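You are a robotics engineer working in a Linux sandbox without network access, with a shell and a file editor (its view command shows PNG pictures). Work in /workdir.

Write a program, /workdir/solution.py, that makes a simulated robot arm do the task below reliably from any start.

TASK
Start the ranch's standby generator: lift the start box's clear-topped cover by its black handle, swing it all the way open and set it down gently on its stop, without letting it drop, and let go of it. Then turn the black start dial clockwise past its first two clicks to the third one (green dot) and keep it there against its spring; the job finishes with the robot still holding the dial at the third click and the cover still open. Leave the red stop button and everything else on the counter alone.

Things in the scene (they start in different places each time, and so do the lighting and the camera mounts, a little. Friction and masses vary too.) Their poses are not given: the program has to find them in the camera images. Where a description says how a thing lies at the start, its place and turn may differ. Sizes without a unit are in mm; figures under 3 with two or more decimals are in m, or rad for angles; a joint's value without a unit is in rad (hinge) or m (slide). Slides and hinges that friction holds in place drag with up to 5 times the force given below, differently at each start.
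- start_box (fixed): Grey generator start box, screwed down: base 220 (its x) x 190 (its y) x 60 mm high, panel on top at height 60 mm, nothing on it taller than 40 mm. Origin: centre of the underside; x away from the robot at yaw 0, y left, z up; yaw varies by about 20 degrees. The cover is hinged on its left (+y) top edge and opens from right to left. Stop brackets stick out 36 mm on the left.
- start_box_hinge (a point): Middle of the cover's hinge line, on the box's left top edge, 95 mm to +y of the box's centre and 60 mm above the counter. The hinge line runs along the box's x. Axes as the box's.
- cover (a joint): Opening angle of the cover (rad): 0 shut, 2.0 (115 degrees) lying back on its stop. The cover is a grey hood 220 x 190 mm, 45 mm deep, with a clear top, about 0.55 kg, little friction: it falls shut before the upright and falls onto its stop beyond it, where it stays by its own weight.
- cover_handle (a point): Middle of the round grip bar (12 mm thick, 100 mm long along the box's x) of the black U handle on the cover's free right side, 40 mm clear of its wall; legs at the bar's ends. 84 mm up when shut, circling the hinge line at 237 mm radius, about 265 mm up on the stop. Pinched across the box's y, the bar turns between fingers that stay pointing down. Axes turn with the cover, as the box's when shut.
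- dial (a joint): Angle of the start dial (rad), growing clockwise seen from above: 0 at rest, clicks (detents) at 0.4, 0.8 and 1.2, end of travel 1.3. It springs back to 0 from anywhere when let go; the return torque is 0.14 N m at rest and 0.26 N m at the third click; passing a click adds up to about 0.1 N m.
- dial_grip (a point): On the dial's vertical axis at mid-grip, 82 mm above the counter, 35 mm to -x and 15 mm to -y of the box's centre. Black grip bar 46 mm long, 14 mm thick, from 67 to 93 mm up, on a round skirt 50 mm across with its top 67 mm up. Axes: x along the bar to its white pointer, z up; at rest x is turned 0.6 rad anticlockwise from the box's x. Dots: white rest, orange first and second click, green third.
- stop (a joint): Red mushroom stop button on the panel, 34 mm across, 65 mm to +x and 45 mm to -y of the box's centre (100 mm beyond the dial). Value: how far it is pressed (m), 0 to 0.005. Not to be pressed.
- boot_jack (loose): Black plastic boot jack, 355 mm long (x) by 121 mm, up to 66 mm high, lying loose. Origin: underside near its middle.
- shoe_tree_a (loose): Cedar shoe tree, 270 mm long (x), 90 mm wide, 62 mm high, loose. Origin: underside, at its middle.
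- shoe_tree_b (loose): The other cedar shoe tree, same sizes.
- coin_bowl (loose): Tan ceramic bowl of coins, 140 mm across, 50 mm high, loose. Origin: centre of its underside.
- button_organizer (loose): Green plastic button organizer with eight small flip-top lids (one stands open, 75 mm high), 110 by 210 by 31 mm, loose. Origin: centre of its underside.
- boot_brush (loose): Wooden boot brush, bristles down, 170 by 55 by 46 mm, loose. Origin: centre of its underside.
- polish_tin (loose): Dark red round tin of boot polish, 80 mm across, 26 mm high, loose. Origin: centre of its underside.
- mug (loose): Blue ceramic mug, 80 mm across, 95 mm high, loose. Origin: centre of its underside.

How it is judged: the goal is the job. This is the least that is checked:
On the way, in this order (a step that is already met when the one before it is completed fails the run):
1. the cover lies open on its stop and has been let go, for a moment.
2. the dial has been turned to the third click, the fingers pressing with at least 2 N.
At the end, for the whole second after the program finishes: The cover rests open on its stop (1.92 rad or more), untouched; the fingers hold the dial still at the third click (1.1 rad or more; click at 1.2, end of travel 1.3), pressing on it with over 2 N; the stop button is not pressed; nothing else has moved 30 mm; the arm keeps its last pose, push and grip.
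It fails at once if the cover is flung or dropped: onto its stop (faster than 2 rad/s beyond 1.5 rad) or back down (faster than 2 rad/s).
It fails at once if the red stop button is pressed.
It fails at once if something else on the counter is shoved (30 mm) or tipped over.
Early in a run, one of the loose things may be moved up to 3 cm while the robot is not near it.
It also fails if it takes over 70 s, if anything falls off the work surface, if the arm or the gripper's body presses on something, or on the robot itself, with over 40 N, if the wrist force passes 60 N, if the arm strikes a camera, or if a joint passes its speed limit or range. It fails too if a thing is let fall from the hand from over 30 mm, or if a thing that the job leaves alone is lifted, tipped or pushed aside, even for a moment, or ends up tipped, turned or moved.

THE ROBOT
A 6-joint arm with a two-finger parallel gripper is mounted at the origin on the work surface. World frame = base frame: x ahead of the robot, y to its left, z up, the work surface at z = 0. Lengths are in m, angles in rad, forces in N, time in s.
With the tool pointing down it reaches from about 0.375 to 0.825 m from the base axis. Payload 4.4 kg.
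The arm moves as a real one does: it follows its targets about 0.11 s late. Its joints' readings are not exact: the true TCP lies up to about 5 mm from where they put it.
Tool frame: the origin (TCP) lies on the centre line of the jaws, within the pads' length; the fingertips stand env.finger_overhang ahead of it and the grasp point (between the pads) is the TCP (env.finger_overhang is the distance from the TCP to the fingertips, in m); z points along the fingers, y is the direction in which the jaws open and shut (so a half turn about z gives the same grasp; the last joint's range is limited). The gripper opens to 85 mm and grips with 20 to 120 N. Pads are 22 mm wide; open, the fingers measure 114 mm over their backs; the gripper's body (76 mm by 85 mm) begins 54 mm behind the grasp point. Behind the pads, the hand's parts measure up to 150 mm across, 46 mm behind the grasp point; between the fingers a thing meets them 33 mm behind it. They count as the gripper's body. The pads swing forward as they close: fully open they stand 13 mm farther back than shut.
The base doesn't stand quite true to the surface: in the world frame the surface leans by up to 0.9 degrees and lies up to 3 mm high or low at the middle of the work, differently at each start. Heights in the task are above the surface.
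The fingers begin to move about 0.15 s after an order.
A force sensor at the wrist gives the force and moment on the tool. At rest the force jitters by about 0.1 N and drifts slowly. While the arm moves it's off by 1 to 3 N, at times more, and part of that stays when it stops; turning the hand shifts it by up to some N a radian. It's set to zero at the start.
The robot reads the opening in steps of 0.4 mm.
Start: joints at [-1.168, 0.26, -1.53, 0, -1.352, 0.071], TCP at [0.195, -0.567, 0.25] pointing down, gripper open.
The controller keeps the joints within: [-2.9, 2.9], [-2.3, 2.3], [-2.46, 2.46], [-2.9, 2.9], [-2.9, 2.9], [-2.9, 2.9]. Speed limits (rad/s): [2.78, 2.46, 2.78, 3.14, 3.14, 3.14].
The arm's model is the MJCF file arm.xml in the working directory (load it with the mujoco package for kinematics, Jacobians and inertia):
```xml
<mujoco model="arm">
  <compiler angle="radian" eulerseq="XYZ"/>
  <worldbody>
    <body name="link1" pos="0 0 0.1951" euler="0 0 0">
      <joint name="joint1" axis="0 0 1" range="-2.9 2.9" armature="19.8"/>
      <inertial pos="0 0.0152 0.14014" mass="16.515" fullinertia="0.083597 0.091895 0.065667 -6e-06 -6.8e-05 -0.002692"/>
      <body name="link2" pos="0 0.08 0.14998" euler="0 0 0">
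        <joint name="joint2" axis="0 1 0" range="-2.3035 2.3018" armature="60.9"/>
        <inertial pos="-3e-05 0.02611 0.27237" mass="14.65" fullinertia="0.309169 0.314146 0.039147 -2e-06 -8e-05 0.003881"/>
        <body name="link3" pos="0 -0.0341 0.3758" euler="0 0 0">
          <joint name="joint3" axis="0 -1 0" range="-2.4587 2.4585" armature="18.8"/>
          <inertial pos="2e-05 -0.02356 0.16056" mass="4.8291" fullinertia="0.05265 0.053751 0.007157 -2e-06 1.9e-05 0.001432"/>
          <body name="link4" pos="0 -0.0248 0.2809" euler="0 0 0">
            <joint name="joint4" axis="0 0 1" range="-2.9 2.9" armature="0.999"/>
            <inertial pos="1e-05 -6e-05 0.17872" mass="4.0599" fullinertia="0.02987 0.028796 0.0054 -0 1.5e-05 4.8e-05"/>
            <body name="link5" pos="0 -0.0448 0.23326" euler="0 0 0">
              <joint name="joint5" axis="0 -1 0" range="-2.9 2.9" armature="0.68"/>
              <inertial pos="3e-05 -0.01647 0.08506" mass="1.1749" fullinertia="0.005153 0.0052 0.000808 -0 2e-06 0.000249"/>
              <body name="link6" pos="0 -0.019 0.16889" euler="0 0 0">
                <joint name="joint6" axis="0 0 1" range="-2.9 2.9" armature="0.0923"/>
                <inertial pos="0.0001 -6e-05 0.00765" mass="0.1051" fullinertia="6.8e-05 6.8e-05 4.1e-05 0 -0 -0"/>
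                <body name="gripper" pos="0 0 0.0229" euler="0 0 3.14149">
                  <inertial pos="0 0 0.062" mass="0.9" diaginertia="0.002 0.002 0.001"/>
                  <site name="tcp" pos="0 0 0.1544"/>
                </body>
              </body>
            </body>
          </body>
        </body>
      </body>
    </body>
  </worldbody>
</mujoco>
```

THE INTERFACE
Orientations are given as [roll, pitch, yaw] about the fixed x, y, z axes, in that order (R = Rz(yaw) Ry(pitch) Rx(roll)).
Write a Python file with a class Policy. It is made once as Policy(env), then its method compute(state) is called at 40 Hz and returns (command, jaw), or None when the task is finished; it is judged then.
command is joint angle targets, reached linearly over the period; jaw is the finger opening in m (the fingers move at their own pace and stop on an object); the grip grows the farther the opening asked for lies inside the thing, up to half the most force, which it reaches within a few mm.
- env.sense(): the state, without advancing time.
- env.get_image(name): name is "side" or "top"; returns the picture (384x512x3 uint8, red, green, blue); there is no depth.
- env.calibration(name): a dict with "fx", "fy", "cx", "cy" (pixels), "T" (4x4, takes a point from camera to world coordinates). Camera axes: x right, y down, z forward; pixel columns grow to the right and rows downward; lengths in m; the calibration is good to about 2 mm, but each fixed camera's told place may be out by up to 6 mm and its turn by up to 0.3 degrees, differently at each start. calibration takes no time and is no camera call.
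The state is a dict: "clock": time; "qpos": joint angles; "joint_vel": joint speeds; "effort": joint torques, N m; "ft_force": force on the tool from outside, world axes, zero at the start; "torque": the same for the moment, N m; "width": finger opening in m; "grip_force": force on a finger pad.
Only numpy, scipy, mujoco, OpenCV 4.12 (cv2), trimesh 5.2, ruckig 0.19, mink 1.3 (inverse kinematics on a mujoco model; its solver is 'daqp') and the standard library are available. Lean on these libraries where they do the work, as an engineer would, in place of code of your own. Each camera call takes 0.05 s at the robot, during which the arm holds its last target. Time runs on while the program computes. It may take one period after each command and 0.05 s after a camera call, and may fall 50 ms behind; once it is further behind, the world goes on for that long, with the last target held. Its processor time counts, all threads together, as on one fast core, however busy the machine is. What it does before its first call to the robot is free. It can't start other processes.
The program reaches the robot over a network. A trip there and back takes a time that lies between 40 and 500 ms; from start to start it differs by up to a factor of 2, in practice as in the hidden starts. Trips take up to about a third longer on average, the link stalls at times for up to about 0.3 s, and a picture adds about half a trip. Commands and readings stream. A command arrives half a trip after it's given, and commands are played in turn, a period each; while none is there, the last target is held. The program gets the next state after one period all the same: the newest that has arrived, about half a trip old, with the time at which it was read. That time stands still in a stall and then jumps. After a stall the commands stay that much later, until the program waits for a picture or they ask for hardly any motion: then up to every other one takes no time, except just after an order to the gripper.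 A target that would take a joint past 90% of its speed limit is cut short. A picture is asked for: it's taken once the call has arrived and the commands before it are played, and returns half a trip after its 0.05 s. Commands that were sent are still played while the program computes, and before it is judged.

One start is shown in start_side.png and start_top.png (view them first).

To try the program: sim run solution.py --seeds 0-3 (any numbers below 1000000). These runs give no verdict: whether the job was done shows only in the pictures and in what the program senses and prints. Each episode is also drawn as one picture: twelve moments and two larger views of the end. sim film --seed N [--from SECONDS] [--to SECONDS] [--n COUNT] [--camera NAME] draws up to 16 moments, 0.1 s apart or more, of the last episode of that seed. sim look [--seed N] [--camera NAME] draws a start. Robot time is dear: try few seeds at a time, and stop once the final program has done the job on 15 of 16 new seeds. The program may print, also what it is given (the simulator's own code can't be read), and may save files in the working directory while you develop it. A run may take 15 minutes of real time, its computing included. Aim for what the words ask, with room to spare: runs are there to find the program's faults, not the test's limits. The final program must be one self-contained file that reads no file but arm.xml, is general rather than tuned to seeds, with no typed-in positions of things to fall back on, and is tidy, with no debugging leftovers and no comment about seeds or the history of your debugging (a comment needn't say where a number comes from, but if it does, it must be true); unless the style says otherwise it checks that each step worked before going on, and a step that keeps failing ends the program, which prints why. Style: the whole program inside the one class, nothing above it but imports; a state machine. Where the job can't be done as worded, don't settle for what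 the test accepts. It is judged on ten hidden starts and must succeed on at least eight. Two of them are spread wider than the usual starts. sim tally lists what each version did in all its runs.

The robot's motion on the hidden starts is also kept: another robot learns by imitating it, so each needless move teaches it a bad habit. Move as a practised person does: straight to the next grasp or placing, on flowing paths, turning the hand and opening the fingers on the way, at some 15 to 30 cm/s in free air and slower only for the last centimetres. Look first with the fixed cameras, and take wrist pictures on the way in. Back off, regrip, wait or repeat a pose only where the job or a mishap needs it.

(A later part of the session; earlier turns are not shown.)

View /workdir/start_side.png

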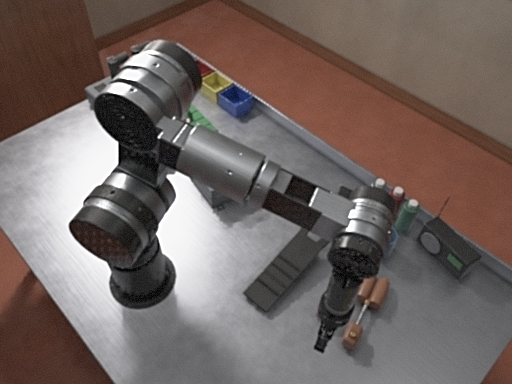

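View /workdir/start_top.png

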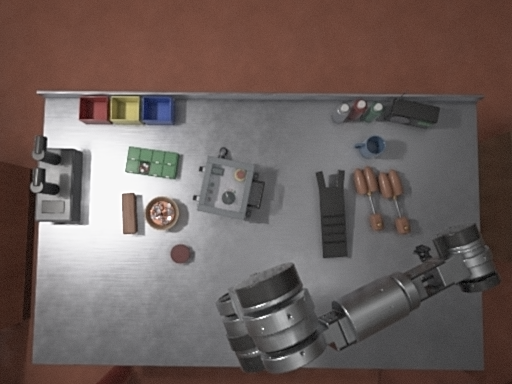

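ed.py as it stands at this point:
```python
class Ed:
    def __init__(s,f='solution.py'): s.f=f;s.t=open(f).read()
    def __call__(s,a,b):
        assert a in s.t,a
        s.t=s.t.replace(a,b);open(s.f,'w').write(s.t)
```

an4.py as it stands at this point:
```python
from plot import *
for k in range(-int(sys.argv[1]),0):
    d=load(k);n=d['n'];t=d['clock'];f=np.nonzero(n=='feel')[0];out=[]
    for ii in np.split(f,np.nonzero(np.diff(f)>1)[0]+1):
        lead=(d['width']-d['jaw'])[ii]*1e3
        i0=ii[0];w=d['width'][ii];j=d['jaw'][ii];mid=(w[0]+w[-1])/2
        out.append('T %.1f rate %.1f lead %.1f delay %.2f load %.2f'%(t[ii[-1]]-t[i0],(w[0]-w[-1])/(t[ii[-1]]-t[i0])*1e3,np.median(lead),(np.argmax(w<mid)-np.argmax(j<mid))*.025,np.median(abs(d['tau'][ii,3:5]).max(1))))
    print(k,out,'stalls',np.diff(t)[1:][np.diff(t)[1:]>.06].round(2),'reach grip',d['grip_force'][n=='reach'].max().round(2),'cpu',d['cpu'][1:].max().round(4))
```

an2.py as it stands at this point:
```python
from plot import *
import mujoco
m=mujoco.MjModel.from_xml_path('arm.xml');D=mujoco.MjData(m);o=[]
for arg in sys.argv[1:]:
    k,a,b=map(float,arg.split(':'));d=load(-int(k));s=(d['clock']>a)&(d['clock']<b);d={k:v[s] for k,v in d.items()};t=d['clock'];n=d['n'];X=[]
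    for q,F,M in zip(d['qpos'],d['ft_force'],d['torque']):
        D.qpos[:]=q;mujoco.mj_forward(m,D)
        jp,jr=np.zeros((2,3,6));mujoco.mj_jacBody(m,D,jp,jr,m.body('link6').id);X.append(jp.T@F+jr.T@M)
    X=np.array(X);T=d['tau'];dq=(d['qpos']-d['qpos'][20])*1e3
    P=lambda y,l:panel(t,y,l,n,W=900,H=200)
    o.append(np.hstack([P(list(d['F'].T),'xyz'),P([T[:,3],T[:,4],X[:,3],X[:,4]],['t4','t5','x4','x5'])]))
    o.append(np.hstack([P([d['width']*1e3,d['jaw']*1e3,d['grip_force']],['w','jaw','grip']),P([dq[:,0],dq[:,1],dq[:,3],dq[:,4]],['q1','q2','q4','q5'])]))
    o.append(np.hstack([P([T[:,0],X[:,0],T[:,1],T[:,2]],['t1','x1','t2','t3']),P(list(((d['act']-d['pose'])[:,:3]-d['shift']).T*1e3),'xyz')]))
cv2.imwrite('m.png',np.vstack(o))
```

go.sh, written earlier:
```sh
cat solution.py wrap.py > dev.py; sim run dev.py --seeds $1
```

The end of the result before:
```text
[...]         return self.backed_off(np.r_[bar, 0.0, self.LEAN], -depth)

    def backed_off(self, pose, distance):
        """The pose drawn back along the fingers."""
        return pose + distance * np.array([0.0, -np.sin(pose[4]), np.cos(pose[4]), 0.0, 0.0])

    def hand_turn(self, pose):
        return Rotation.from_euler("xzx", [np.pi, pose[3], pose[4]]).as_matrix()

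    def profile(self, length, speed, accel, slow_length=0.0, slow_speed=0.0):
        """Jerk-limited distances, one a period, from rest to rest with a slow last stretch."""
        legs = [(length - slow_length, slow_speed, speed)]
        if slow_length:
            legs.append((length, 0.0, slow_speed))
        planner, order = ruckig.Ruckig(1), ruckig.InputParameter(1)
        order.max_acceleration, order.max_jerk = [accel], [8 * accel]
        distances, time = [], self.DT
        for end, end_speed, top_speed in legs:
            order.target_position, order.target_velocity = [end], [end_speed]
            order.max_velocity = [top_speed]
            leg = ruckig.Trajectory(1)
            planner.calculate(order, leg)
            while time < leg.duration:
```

```bash
cd /workdir; python - <<'E'
from ed import Ed
R=Ed()
R('''        if self.to_go() < 0.22:
            self.jaw = self.GRASPS[self.thing]["gap"]
        if self.to_go() < 0.05 and (np.linalg.norm(self.force) > 5.0 or self.pushed()):
''','''        left = self.to_go()
        if left < 0.25:
            self.jaw = self.GRASPS[self.thing]["gap"]
        if left < 0.036 and (np.linalg.norm(self.force) > 6.0 or self.pushed()):
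''')
R('''        left = np.linalg.norm((self.pose_of(self.arm_as_read) - self.pose)[:3])
''','')
R("left < 0.003:","left < 0.004:")
R('''        return np.linalg.norm((self.pose - self.grasp_pose())[:3])''','''        """The hand's distance from the grasp, by the joints' readings."""
        return np.linalg.norm((self.pose_of(self.arm_as_read) - self.grasp_pose())[:3])''')
R("self.to_go() + 0.008","self.to_go() + 0.012")
a=R.t.index('    def turn_back(');b=R.t.index('    def dodge_path(')
R(R.t[a:b],'')
R('''        elif self.ticks > 80:
            self.turn_back()
''','''        elif self.ticks > 80 and self.may_retry("the dial is not felt at its third click"):
            self.enter(self.turn_back, self.dial_path(-self.DIAL_TURN))

    def turn_back(self):
        """Returns the dial to rest before letting go of it."""
        if not self.path:
            self.enter(self.let_go)
''')
R('''backs out for another."""
        if self.path:
            return
''','''backs out for another."""
''')
R('''            angles = self.profile(self.DIAL_TURN, 0.7, 1.2)
            self.enter(self.turn, [self.pose - [0, 0, 0, angle, 0] for angle in angles])
''','''            self.enter(self.turn, self.dial_path(self.DIAL_TURN))
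''')
R('''    def backed_off(''','''    def dial_path(self, clockwise):
        angles = np.sign(clockwise) * self.profile(abs(clockwise), 0.7, 1.2)
        return [self.pose - [0, 0, 0, angle, 0] for angle in angles]

    def backed_off(''')
R("(self.turn, self.hold):","(self.turn, self.hold, self.turn_back):")
R("self.enter(self.let_go, [])","self.enter(self.let_go)")
R("        for _ in range(2):","        for _ in range(2):")
R('''             -> reach -> feel -> grip -> turn -> hold -> done
''','''             -> reach -> feel -> grip -> turn -> hold -> done
    Mishaps lead through dodge, turn_back or let_go to another try.
''')
R('''        first_touch = min(width, grasp["thick"] + 2 * abs(self.off_pose()))
        if abs(push) < 35.0:
            self.close_to(first_touch - self.LEAD_STIFF)''','''        touching_width = min(width, grasp["thick"] + 2 * abs(self.off_pose()))
        if abs(push) < 35.0:
            self.close_to(touching_width - self.LEAD_STIFF)''')
E
cat solution.py wrap.py > fault.py; cat >> fault.py <<'E'
_Q=Policy
class Policy(_Q):
    def feel(s):
        if s.thing=='handle' and not s.mishaps and s.ticks>20: return s.start_over('injected')
        _Q.feel(s)
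    def hold(s):
        if len(s.mishaps)<2: s.moment=s.moment*0
        _Q.hold(s)
E
sim run fault.py --seeds 3 | grep -v drawn
```

```text
seed 3: ran (39.24 s, 0.19 s of it while the program computed)
  peaks (forces smoothed over 0.04 s; joint_speed as a share of its limit): {'wrist_N': 27.88, 'joint_speed': 0.38}
  printed:
    0.00 look->reach shift [ 0. -2.  0.] F [0. 0. 0.] Mz 0.00 w 85.6 g 0.0
    3.94 reach->feel shift [ 0. -2.  0.] F [-0.4  0.4 -0.1] Mz -0.00 w 40.0 g 0.0
    Trying again: injected
    4.47 feel->let_go shift [ 0. -2.  0.] F [-0.2  0.2 -0.1] Mz -0.00 w 36.9 g 0.0
    4.74 let_go->look shift [ 0. -2.  0.] F [-0.2  0.   0.1] Mz 0.00 w 38.1 g 0.0
    7.53 look->reach shift [ 0. -2.  0.] F [ 0.8 -0.8 -0.3] Mz -0.00 w 40.0 g 0.0
    11.68 reach->feel shift [ 0. -2.  0.] F [-0.4 -0.1 -0.2] Mz -0.01 w 40.0 g 0.0
    13.54 feel->grip shift [0.  2.5 0. ] F [-0.5  4.   1.4] Mz -0.03 w 20.4 g 2.1
    14.14 grip->swing shift [0.  2.5 0. ] F [ 2.1 -6.2  2.5] Mz -0.09 w 11.7 g 5.8
    17.44 swing->set_down shift [0.  2.  0.5] F [9.6 4.3 7.9] Mz -0.32 w 11.7 g 7.3
    18.47 set_down->reach shift [0.  3.2 0. ] F [-0.1 -0.2 -0.1] Mz -0.00 w 37.7 g 0.0
    21.62 reach->feel shift [0.  3.2 0. ] F [-0.4 -0.1 -0.4] Mz -0.00 w 33.9 g 0.0
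    23.47 feel->grip shift [0.6 3.2 0. ] F [ 1.1 -1.7  0.1] Mz -0.02 w 14.7 g 1.1
    23.77 grip->turn shift [0.6 3.2 0. ] F [ 3.4 -7.   4.7] Mz -0.19 w 13.6 g 20.0
    26.22 turn->hold shift [0.6 3.2 0. ] F [ 3.7 13.  15.8] Mz 0.27 w 13.6 g 21.1
    Trying again: the dial is not felt at its third click
    28.25 hold->turn_back shift [0.6 3.2 0. ] F [ 3.7 13.  16. ] Mz 0.28 w 13.6 g 21.2
    30.70 turn_back->let_go shift [0.6 3.2 0. ] F [  2.5 -10.    9.1] Mz 0.12 w 13.6 g 20.4
    31.09 let_go->dodge shift [0.6 3.2 0. ] F [-0.1  0.   0.2] Mz 0.00 w 33.2 g 0.0
    31.69 dodge->reach shift [0.6 3.2 0. ] F [-0.2  0.4 -0. ] Mz -0.00 w 33.9 g 0.0
    33.07 reach->feel shift [0.6 3.2 0. ] F [-0.1  0.2 -0.1] Mz -0.00 w 33.9 g 0.0
    34.87 feel->grip shift [0.5 3.2 0. ] F [-2.7  3.6  2.4] Mz -0.04 w 14.3 g 2.2
    35.17 grip->turn shift [0.5 3.2 0. ] F [-4.3  5.2  8.5] Mz -0.19 w 13.6 g 20.1
    37.62 turn->hold shift [0.5 3.2 0. ] F [-3.7 10.8 12.9] Mz 0.27 w 13.6 g 20.4
    The cover is open and the dial is held at its third click.
    peaks {'look': 3, 'reach': 4, 'feel': 5, 'let_go': 14, 'grip': 31, 'swing': 23, 'set_down': 13, 'turn': 23, 'hold': 21, 'turn_back': 21, 'dodge': 1}
    box [ 0.563 -0.054  0.   ] 0.243
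1 run
```

```bash
cd /workdir; sim run solution.py --seeds 200-207 | grep -v printed:; sim run solution.py --seeds 208-215 | grep -v printed:
```

```text
seed 200: ran (19.69 s, 0.11 s of it while the program computed)
  peaks (forces smoothed over 0.04 s; joint_speed as a share of its limit): {'wrist_N': 30.01, 'joint_speed': 0.3}
    The cover is open and the dial is held at its third click.
seed 201: ran (20.36 s, 0.11 s of it while the program computed)
  peaks (forces smoothed over 0.04 s; joint_speed as a share of its limit): {'wrist_N': 32.33, 'joint_speed': 0.35}
    The cover is open and the dial is held at its third click.
seed 202: ran (19.79 s, 0.14 s of it while the program computed)
  peaks (forces smoothed over 0.04 s; joint_speed as a share of its limit): {'wrist_N': 25.65, 'joint_speed': 0.37}
    The cover is open and the dial is held at its third click.
seed 203: ran (19.72 s, 0.11 s of it while the program computed)
  peaks (forces smoothed over 0.04 s; joint_speed as a share of its limit): {'wrist_N': 40.38, 'joint_speed': 0.34}
    The cover is open and the dial is held at its third click.
seed 204: ran (19.92 s, 0.12 s of it while the program computed)
  peaks (forces smoothed over 0.04 s; joint_speed as a share of its limit): {'wrist_N': 22.38, 'joint_speed': 0.34}
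    The cover is open and the dial is held at its third click.
seed 205: ran (19.85 s, 0.16 s of it while the program computed)
  peaks (forces smoothed over 0.04 s; joint_speed as a share of its limit): {'wrist_N': 23.52, 'joint_speed': 0.36}
    The cover is open and the dial is held at its third click.
seed 206: ran (21.49 s, 0.1 s of it while the program computed)
  peaks (forces smoothed over 0.04 s; joint_speed as a share of its limit): {'wrist_N': 29.24, 'joint_speed': 0.37}
    The cover is open and the dial is held at its third click.
seed 207: ran (19.52 s, 0.11 s of it while the program computed)
  peaks (forces smoothed over 0.04 s; joint_speed as a share of its limit): {'wrist_N': 42.9, 'joint_speed': 0.41}
    The cover is open and the dial is held at its third click.
seed 200 drawn, picture: /workdir/pics/film_71_200.png
seed 201 drawn, picture: /workdir/pics/film_71_201.png
seed 202 drawn, picture: /workdir/pics/film_71_202.png
seed 203 drawn, picture: /workdir/pics/film_71_203.png
seed 204 drawn, picture: /workdir/pics/film_71_204.png
seed 205 drawn, picture: /workdir/pics/film_71_205.png
seed 206 drawn, picture: /workdir/pics/film_71_206.png
seed 207 drawn, picture: /workdir/pics/film_71_207.png
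8 run
seed 208: ran (20.2 s, 0.09 s of it while the program computed)
  peaks (forces smoothed over 0.04 s; joint_speed as a share of its limit): {'wrist_N': 26.02, 'joint_speed': 0.37}
    The cover is open and the dial is held at its third click.
seed 209: ran (19.9 s, 0.12 s of it while the program computed)
  peaks (forces smoothed over 0.04 s; joint_speed as a share of its limit): {'wrist_N': 18.84, 'joint_speed': 0.36}
    The cover is open and the dial is held at its third click.
seed 210: ran (19.34 s, 0.1 s of it while the program computed)
  peaks (forces smoothed over 0.04 s; joint_speed as a share of its limit): {'wrist_N': 26.53, 'joint_speed': 0.33}
    The cover is open and the dial is held at its third click.
seed 211: ran (20.08 s, 0.12 s of it while the program computed)
  peaks (forces smoothed over 0.04 s; joint_speed as a share of its limit): {'wrist_N': 26.47, 'joint_speed': 0.38}
    The cover is open and the dial is held at its third click.
seed 212: ran (20.52 s, 0.07 s of it while the program computed)
  peaks (forces smoothed over 0.04 s; joint_speed as a share of its limit): {'wrist_N': 53.49, 'joint_speed': 0.37}
    The cover is open and the dial is held at its third click.
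seed 213: ran (19.88 s, 0.1 s of it while the program computed)
  peaks (forces smoothed over 0.04 s; joint_speed as a share of its limit): {'wrist_N': 31.33, 'joint_speed': 0.34}
    The cover is open and the dial is held at its third click.
seed 214: ran (21.17 s, 0.11 s of it while the program computed)
  peaks (forces smoothed over 0.04 s; joint_speed as a share of its limit): {'wrist_N': 59.74, 'joint_speed': 0.38}
    The cover is open and the dial is held at its third click.
seed 215: ran (20.48 s, 0.12 s of it while the program computed)
  peaks (forces smoothed over 0.04 s; joint_speed as a share of its limit): {'wrist_N': 34.08, 'joint_speed': 0.37}
    The cover is open and the dial is held at its third click.
seed 208 drawn, picture: /workdir/pics/film_79_208.png
seed 209 drawn, picture: /workdir/pics/film_79_209.png
seed 210 drawn, picture: /workdir/pics/film_79_210.png
seed 211 drawn, picture: /workdir/pics/film_79_211.png
seed 212 drawn, picture: /workdir/pics/film_79_212.png
seed 213 drawn, picture: /workdir/pics/film_79_213.png
seed 214 drawn, picture: /workdir/pics/film_79_214.png
seed 215 drawn, picture: /workdir/pics/film_79_215.png
8 run
```

```bash
cd /workdir; F='look->\|drawn\|printed\|The cover is'; for s in 212 214 203 207; do sh go.sh $s | grep -v "$F"; done; python plot.py -4 -3; python an4.py 4
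```

View /workdir/m.png

```text
seed 212: ran (20.29 s)
  peaks (forces smoothed over 0.04 s; joint_speed as a share of its limit): {'wrist_N': 34.75, 'joint_speed': 0.37}
    3.92 reach->feel shift [ 0. -2.  0.] F [-0.1 -0.2 -0. ] Mz -0.00 w 40.0 g 0.0
    6.03 feel->grip shift [ 0.  -0.2  0. ] F [-1.   3.6 -2. ] Mz -0.01 w 15.1 g 1.6
    6.42 grip->swing shift [ 0.  -0.2  0. ] F [-5.2  8.4 -3.5] Mz 0.04 w 11.7 g 6.9
    9.71 swing->set_down shift [ 0.  -0.2 -0. ] F [10.2  1.6  3.3] Mz -0.30 w 11.7 g 7.6
    10.74 set_down->reach shift [0.  0.5 0. ] F [-0.4 -0.1  0.2] Mz 0.00 w 37.3 g 0.0
    13.89 reach->feel shift [0.  0.5 0. ] F [-0.4  0.2 -0.3] Mz -0.00 w 33.9 g 0.0
    15.56 feel->grip shift [-1.4  0.5  0. ] F [-2.2  2.3  0.2] Mz -0.02 w 15.5 g 1.4
    15.94 grip->turn shift [-1.4  0.5  0. ] F [ 15.2   0.4 -22.2] Mz -0.19 w 13.6 g 21.4
    18.39 turn->hold shift [-1.4  0.5  0. ] F [ -1.  -12.4 -11.2] Mz 0.26 w 13.6 g 20.6
    peaks {'look': 0, 'reach': 3, 'feel': 4, 'grip': 28, 'swing': 16, 'set_down': 11, 'turn': 35, 'hold': 16}
    box [ 0.606 -0.063  0.   ] 0.179
1 run
seed 214: ran (21.17 s, 0.11 s of it while the program computed)
  peaks (forces smoothed over 0.04 s; joint_speed as a share of its limit): {'wrist_N': 59.74, 'joint_speed': 0.38}
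    4.08 reach->feel shift [ 0. -2.  0.] F [ 0.1 -0.4  0.1] Mz 0.00 w 40.0 g 0.0
    6.39 feel->grip shift [ 0.  -1.9  0. ] F [ 0.1 -0.9 -0. ] Mz -0.02 w 12.1 g 1.3
    6.69 grip->swing shift [ 0.  -1.9  0. ] F [-0.1 -1.   0.7] Mz -0.04 w 11.7 g 5.9
    9.98 swing->set_down shift [ 0.  -3.   1.6] F [ 9.7  3.1 10.6] Mz -0.27 w 11.7 g 7.5
    11.06 set_down->reach shift [ 0.  -1.2  0. ] F [ 0.4 -0.5 -0. ] Mz 0.00 w 37.7 g 0.0
    14.26 reach->feel shift [ 0.  -1.2  0. ] F [ 0.4 -0.6  0. ] Mz 0.01 w 33.9 g 0.0
    16.13 feel->grip shift [ 5.  -1.2  0. ] F [ 3.2 -5.5  1.6] Mz -0.04 w 19.6 g 2.8
    16.92 grip->turn shift [ 5.  -1.2  0. ] F [-15.7  19.3  22.8] Mz -0.09 w 14.7 g 12.8
    19.36 turn->hold shift [ 5.  -1.2  0. ] F [ -9.8   9.3 -34. ] Mz 0.22 w 13.6 g 18.6
    peaks {'look': 0, 'reach': 4, 'feel': 7, 'grip': 34, 'swing': 33, 'set_down': 16, 'turn': 61, 'hold': 38}
    box [0.559 0.012 0.   ] 0.219
1 run
seed 203: ran (19.72 s, 0.11 s of it while the program computed)
  peaks (forces smoothed over 0.04 s; joint_speed as a share of its limit): {'wrist_N': 40.38, 'joint_speed': 0.34}
    4.40 reach->feel shift [ 0. -2.  0.] F [ 0.2 -0.1 -0.2] Mz -0.01 w 40.0 g 0.0
    5.16 feel->grip shift [  0. -13.   0.] F [-0.4 -7.3  1.1] Mz -0.04 w 33.6 g 3.4
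    6.01 grip->swing shift [  0. -13.   0.] F [ 0.8 -0.3 -1.8] Mz -0.10 w 11.7 g 6.7
    9.30 swing->set_down shift [  0. -13.   0.] F [13.8  2.3  3.1] Mz -0.40 w 11.7 g 7.6
    10.32 set_down->reach shift [  0.  -12.3   0. ] F [ 0.1 -0.2  0. ] Mz -0.00 w 37.7 g 0.0
    13.55 reach->feel shift [  0.  -12.3   0. ] F [ 0.5 -0.3  0. ] Mz -0.01 w 33.9 g 0.0
    14.88 feel->grip shift [  4.2 -12.3   0. ] F [ 1.9 -2.5  0.8] Mz -0.03 w 19.2 g 1.3
    15.56 grip->turn shift [  4.2 -12.3   0. ] F [-13.5  10.3  20.9] Mz -0.28 w 13.6 g 23.1
    18.00 turn->hold shift [  4.2 -12.3   0. ] F [ -7.5 -12.4  -3.7] Mz 0.24 w 13.6 g 20.3
    peaks {'look': 0, 'reach': 3, 'feel': 7, 'grip': 46, 'swing': 16, 'set_down': 14, 'turn': 26, 'hold': 16}
    box [0.619 0.047 0.   ] -0.061
1 run
seed 207: ran (19.52 s, 0.11 s of it while the program computed)
  peaks (forces smoothed over 0.04 s; joint_speed as a share of its limit): {'wrist_N': 42.9, 'joint_speed': 0.41}
    3.76 reach->feel shift [ 0. -2.  0.] F [-0.2  0.1 -0.4] Mz 0.00 w 40.0 g 0.0
    5.56 feel->grip shift [ 0.  -4.6  0. ] F [-0.9 -3.  -2.2] Mz -0.01 w 17.3 g 1.6
    6.03 grip->swing shift [ 0.  -4.6  0. ] F [  0.8 -16.2  -0.5] Mz -0.08 w 12.8 g 8.2
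    9.33 swing->set_down shift [ 0.  -4.9  0. ] F [10.   2.5  5.5] Mz -0.33 w 11.7 g 7.8
    10.33 set_down->reach shift [ 0.  -3.9  0. ] F [ 0.   0.2 -0.1] Mz 0.00 w 37.7 g 0.0
    13.46 reach->feel shift [ 0.  -3.9  0. ] F [-0.3  0.1 -0.2] Mz -0.01 w 33.9 g 0.0
    14.73 feel->grip shift [ 5.2 -3.9  0. ] F [ 0.9 -1.9 -0.5] Mz -0.03 w 20.0 g 1.1
    15.46 grip->turn shift [ 5.2 -3.9  0. ] F [  4.1 -12.3  -4.9] Mz -0.18 w 13.6 g 12.8
    17.91 turn->hold shift [ 5.2 -3.9  0. ] F [-0.6 17.2 24.8] Mz 0.31 w 13.6 g 24.6
    peaks {'look': 0, 'reach': 4, 'feel': 4, 'grip': 28, 'swing': 18, 'set_down': 13, 'turn': 43, 'hold': 28}
    box [ 0.464 -0.042  0.   ] 0.322
1 run
-4 ['T 2.1 rate 11.9 lead 3.3 delay 0.25 load 1.00', 'T 1.6 rate 11.2 lead 3.2 delay 0.23 load 1.40'] stalls [0.09 0.27 0.07] reach grip 0.0 cpu 0.0141
-3 ['T 2.3 rate 12.2 lead 3.2 delay 0.25 load 0.88', 'T 1.8 rate 7.7 lead 3.3 delay 0.38 load 0.85'] stalls [0.13 0.11 0.17] reach grip 0.0 cpu 0.009
-2 ['T 0.7 rate 8.7 lead 2.9 delay 0.23 load 2.83', 'T 1.3 rate 11.2 lead 3.2 delay 0.23 load 1.87'] stalls [0.23 0.07 0.15 0.22] reach grip 0.0 cpu 0.012
-1 ['T 1.8 rate 12.7 lead 3.3 delay 0.23 load 1.32', 'T 1.2 rate 11.2 lead 3.3 delay 0.23 load 1.89'] stalls [0.08] reach grip 0.0 cpu 0.01
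```

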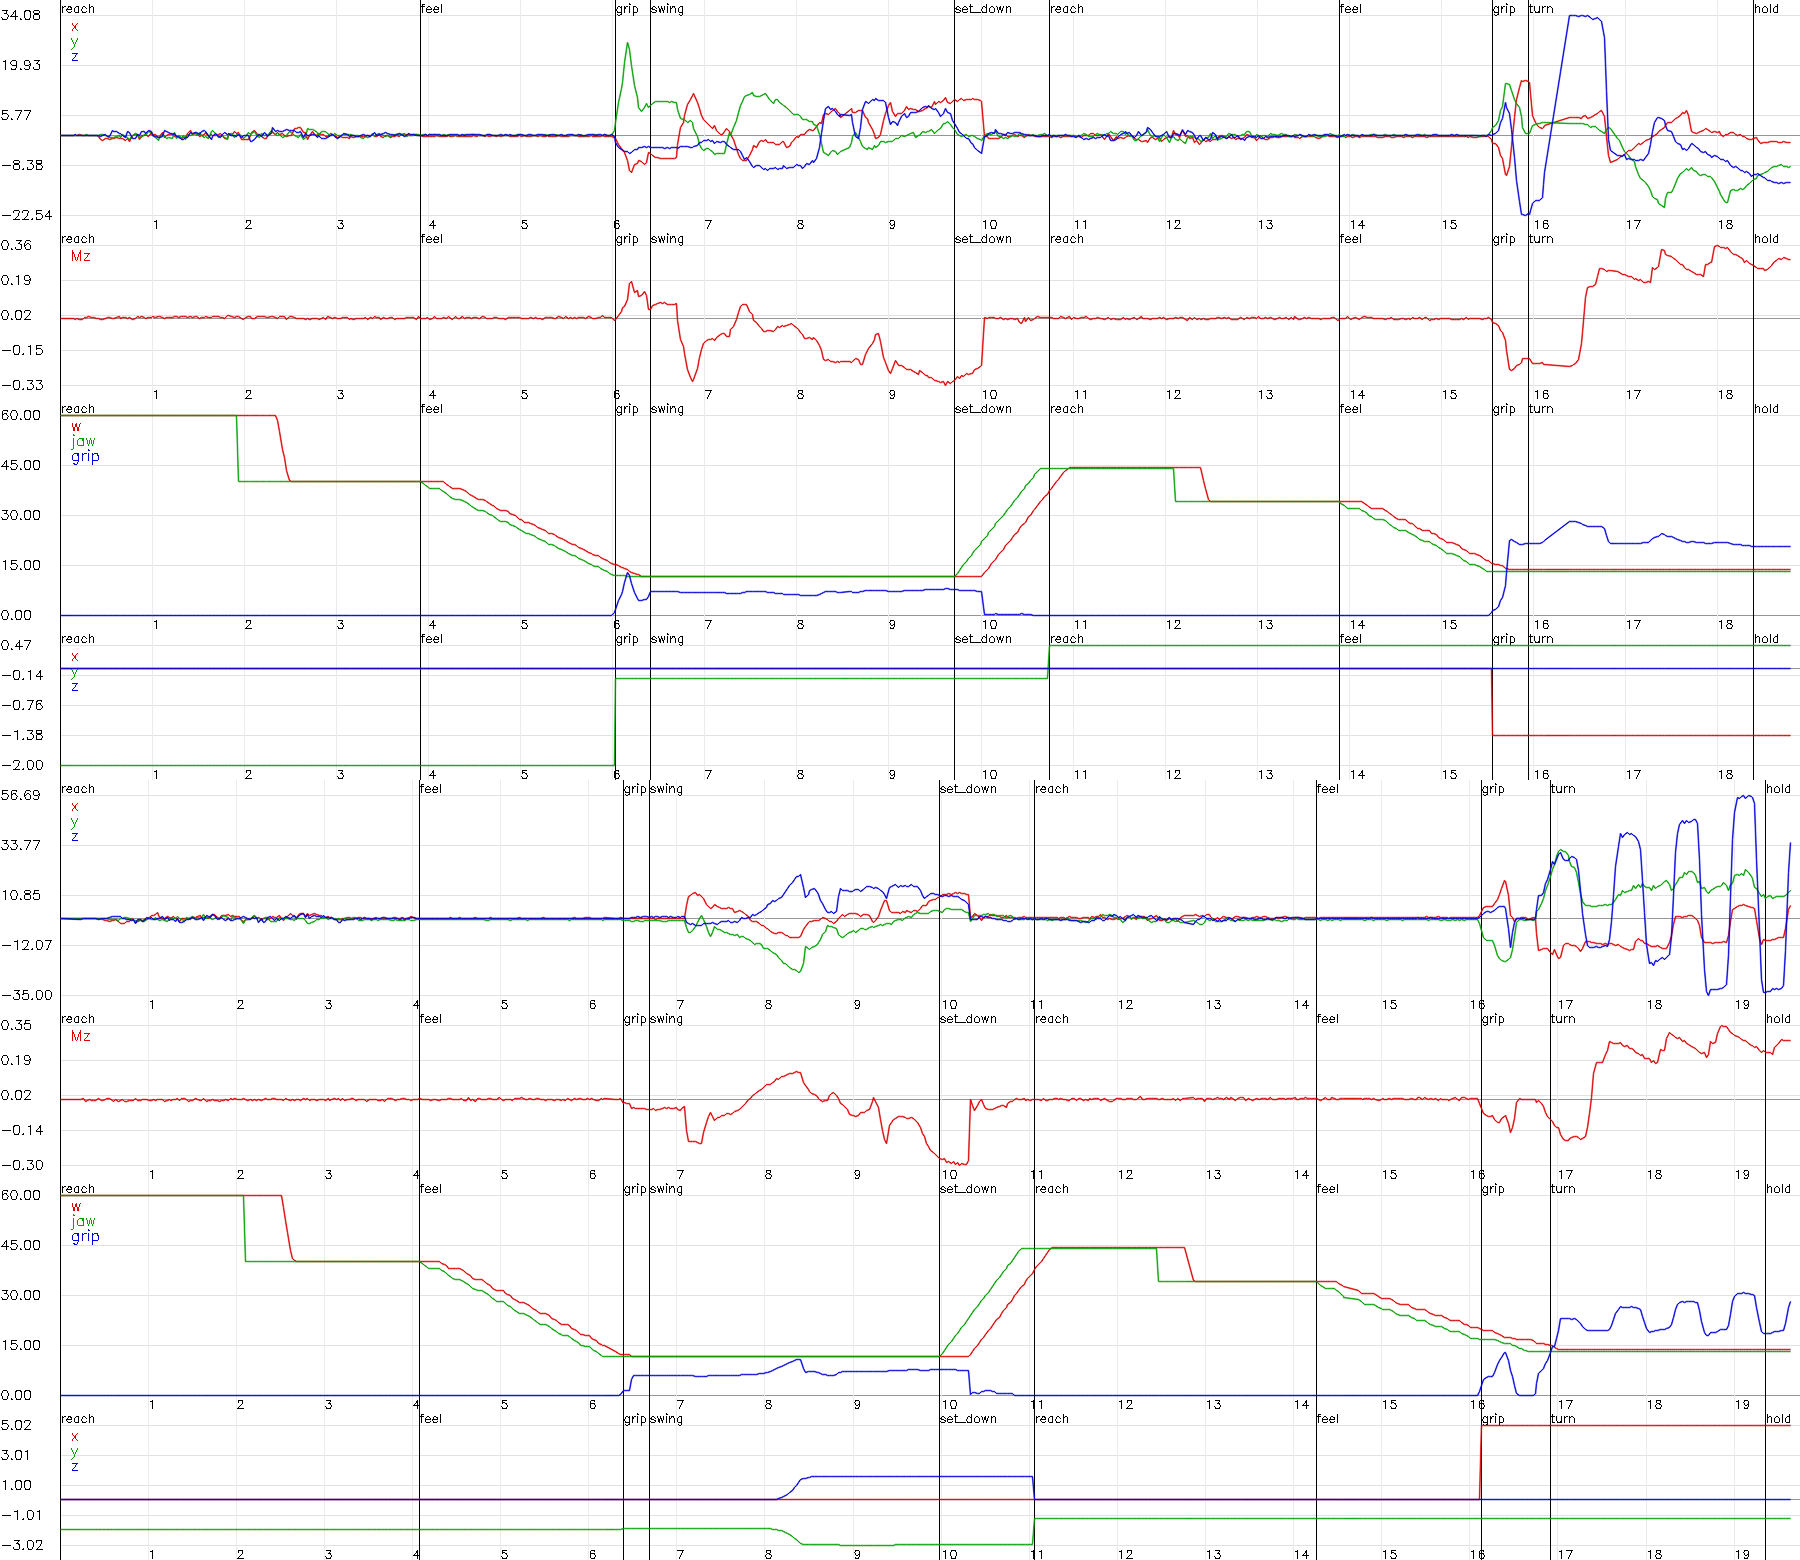

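```bash
cd /workdir; python an2.py 2:4.4:6.5 3:15.5:19.6 1:14:18.2
```

View /workdir/m.png

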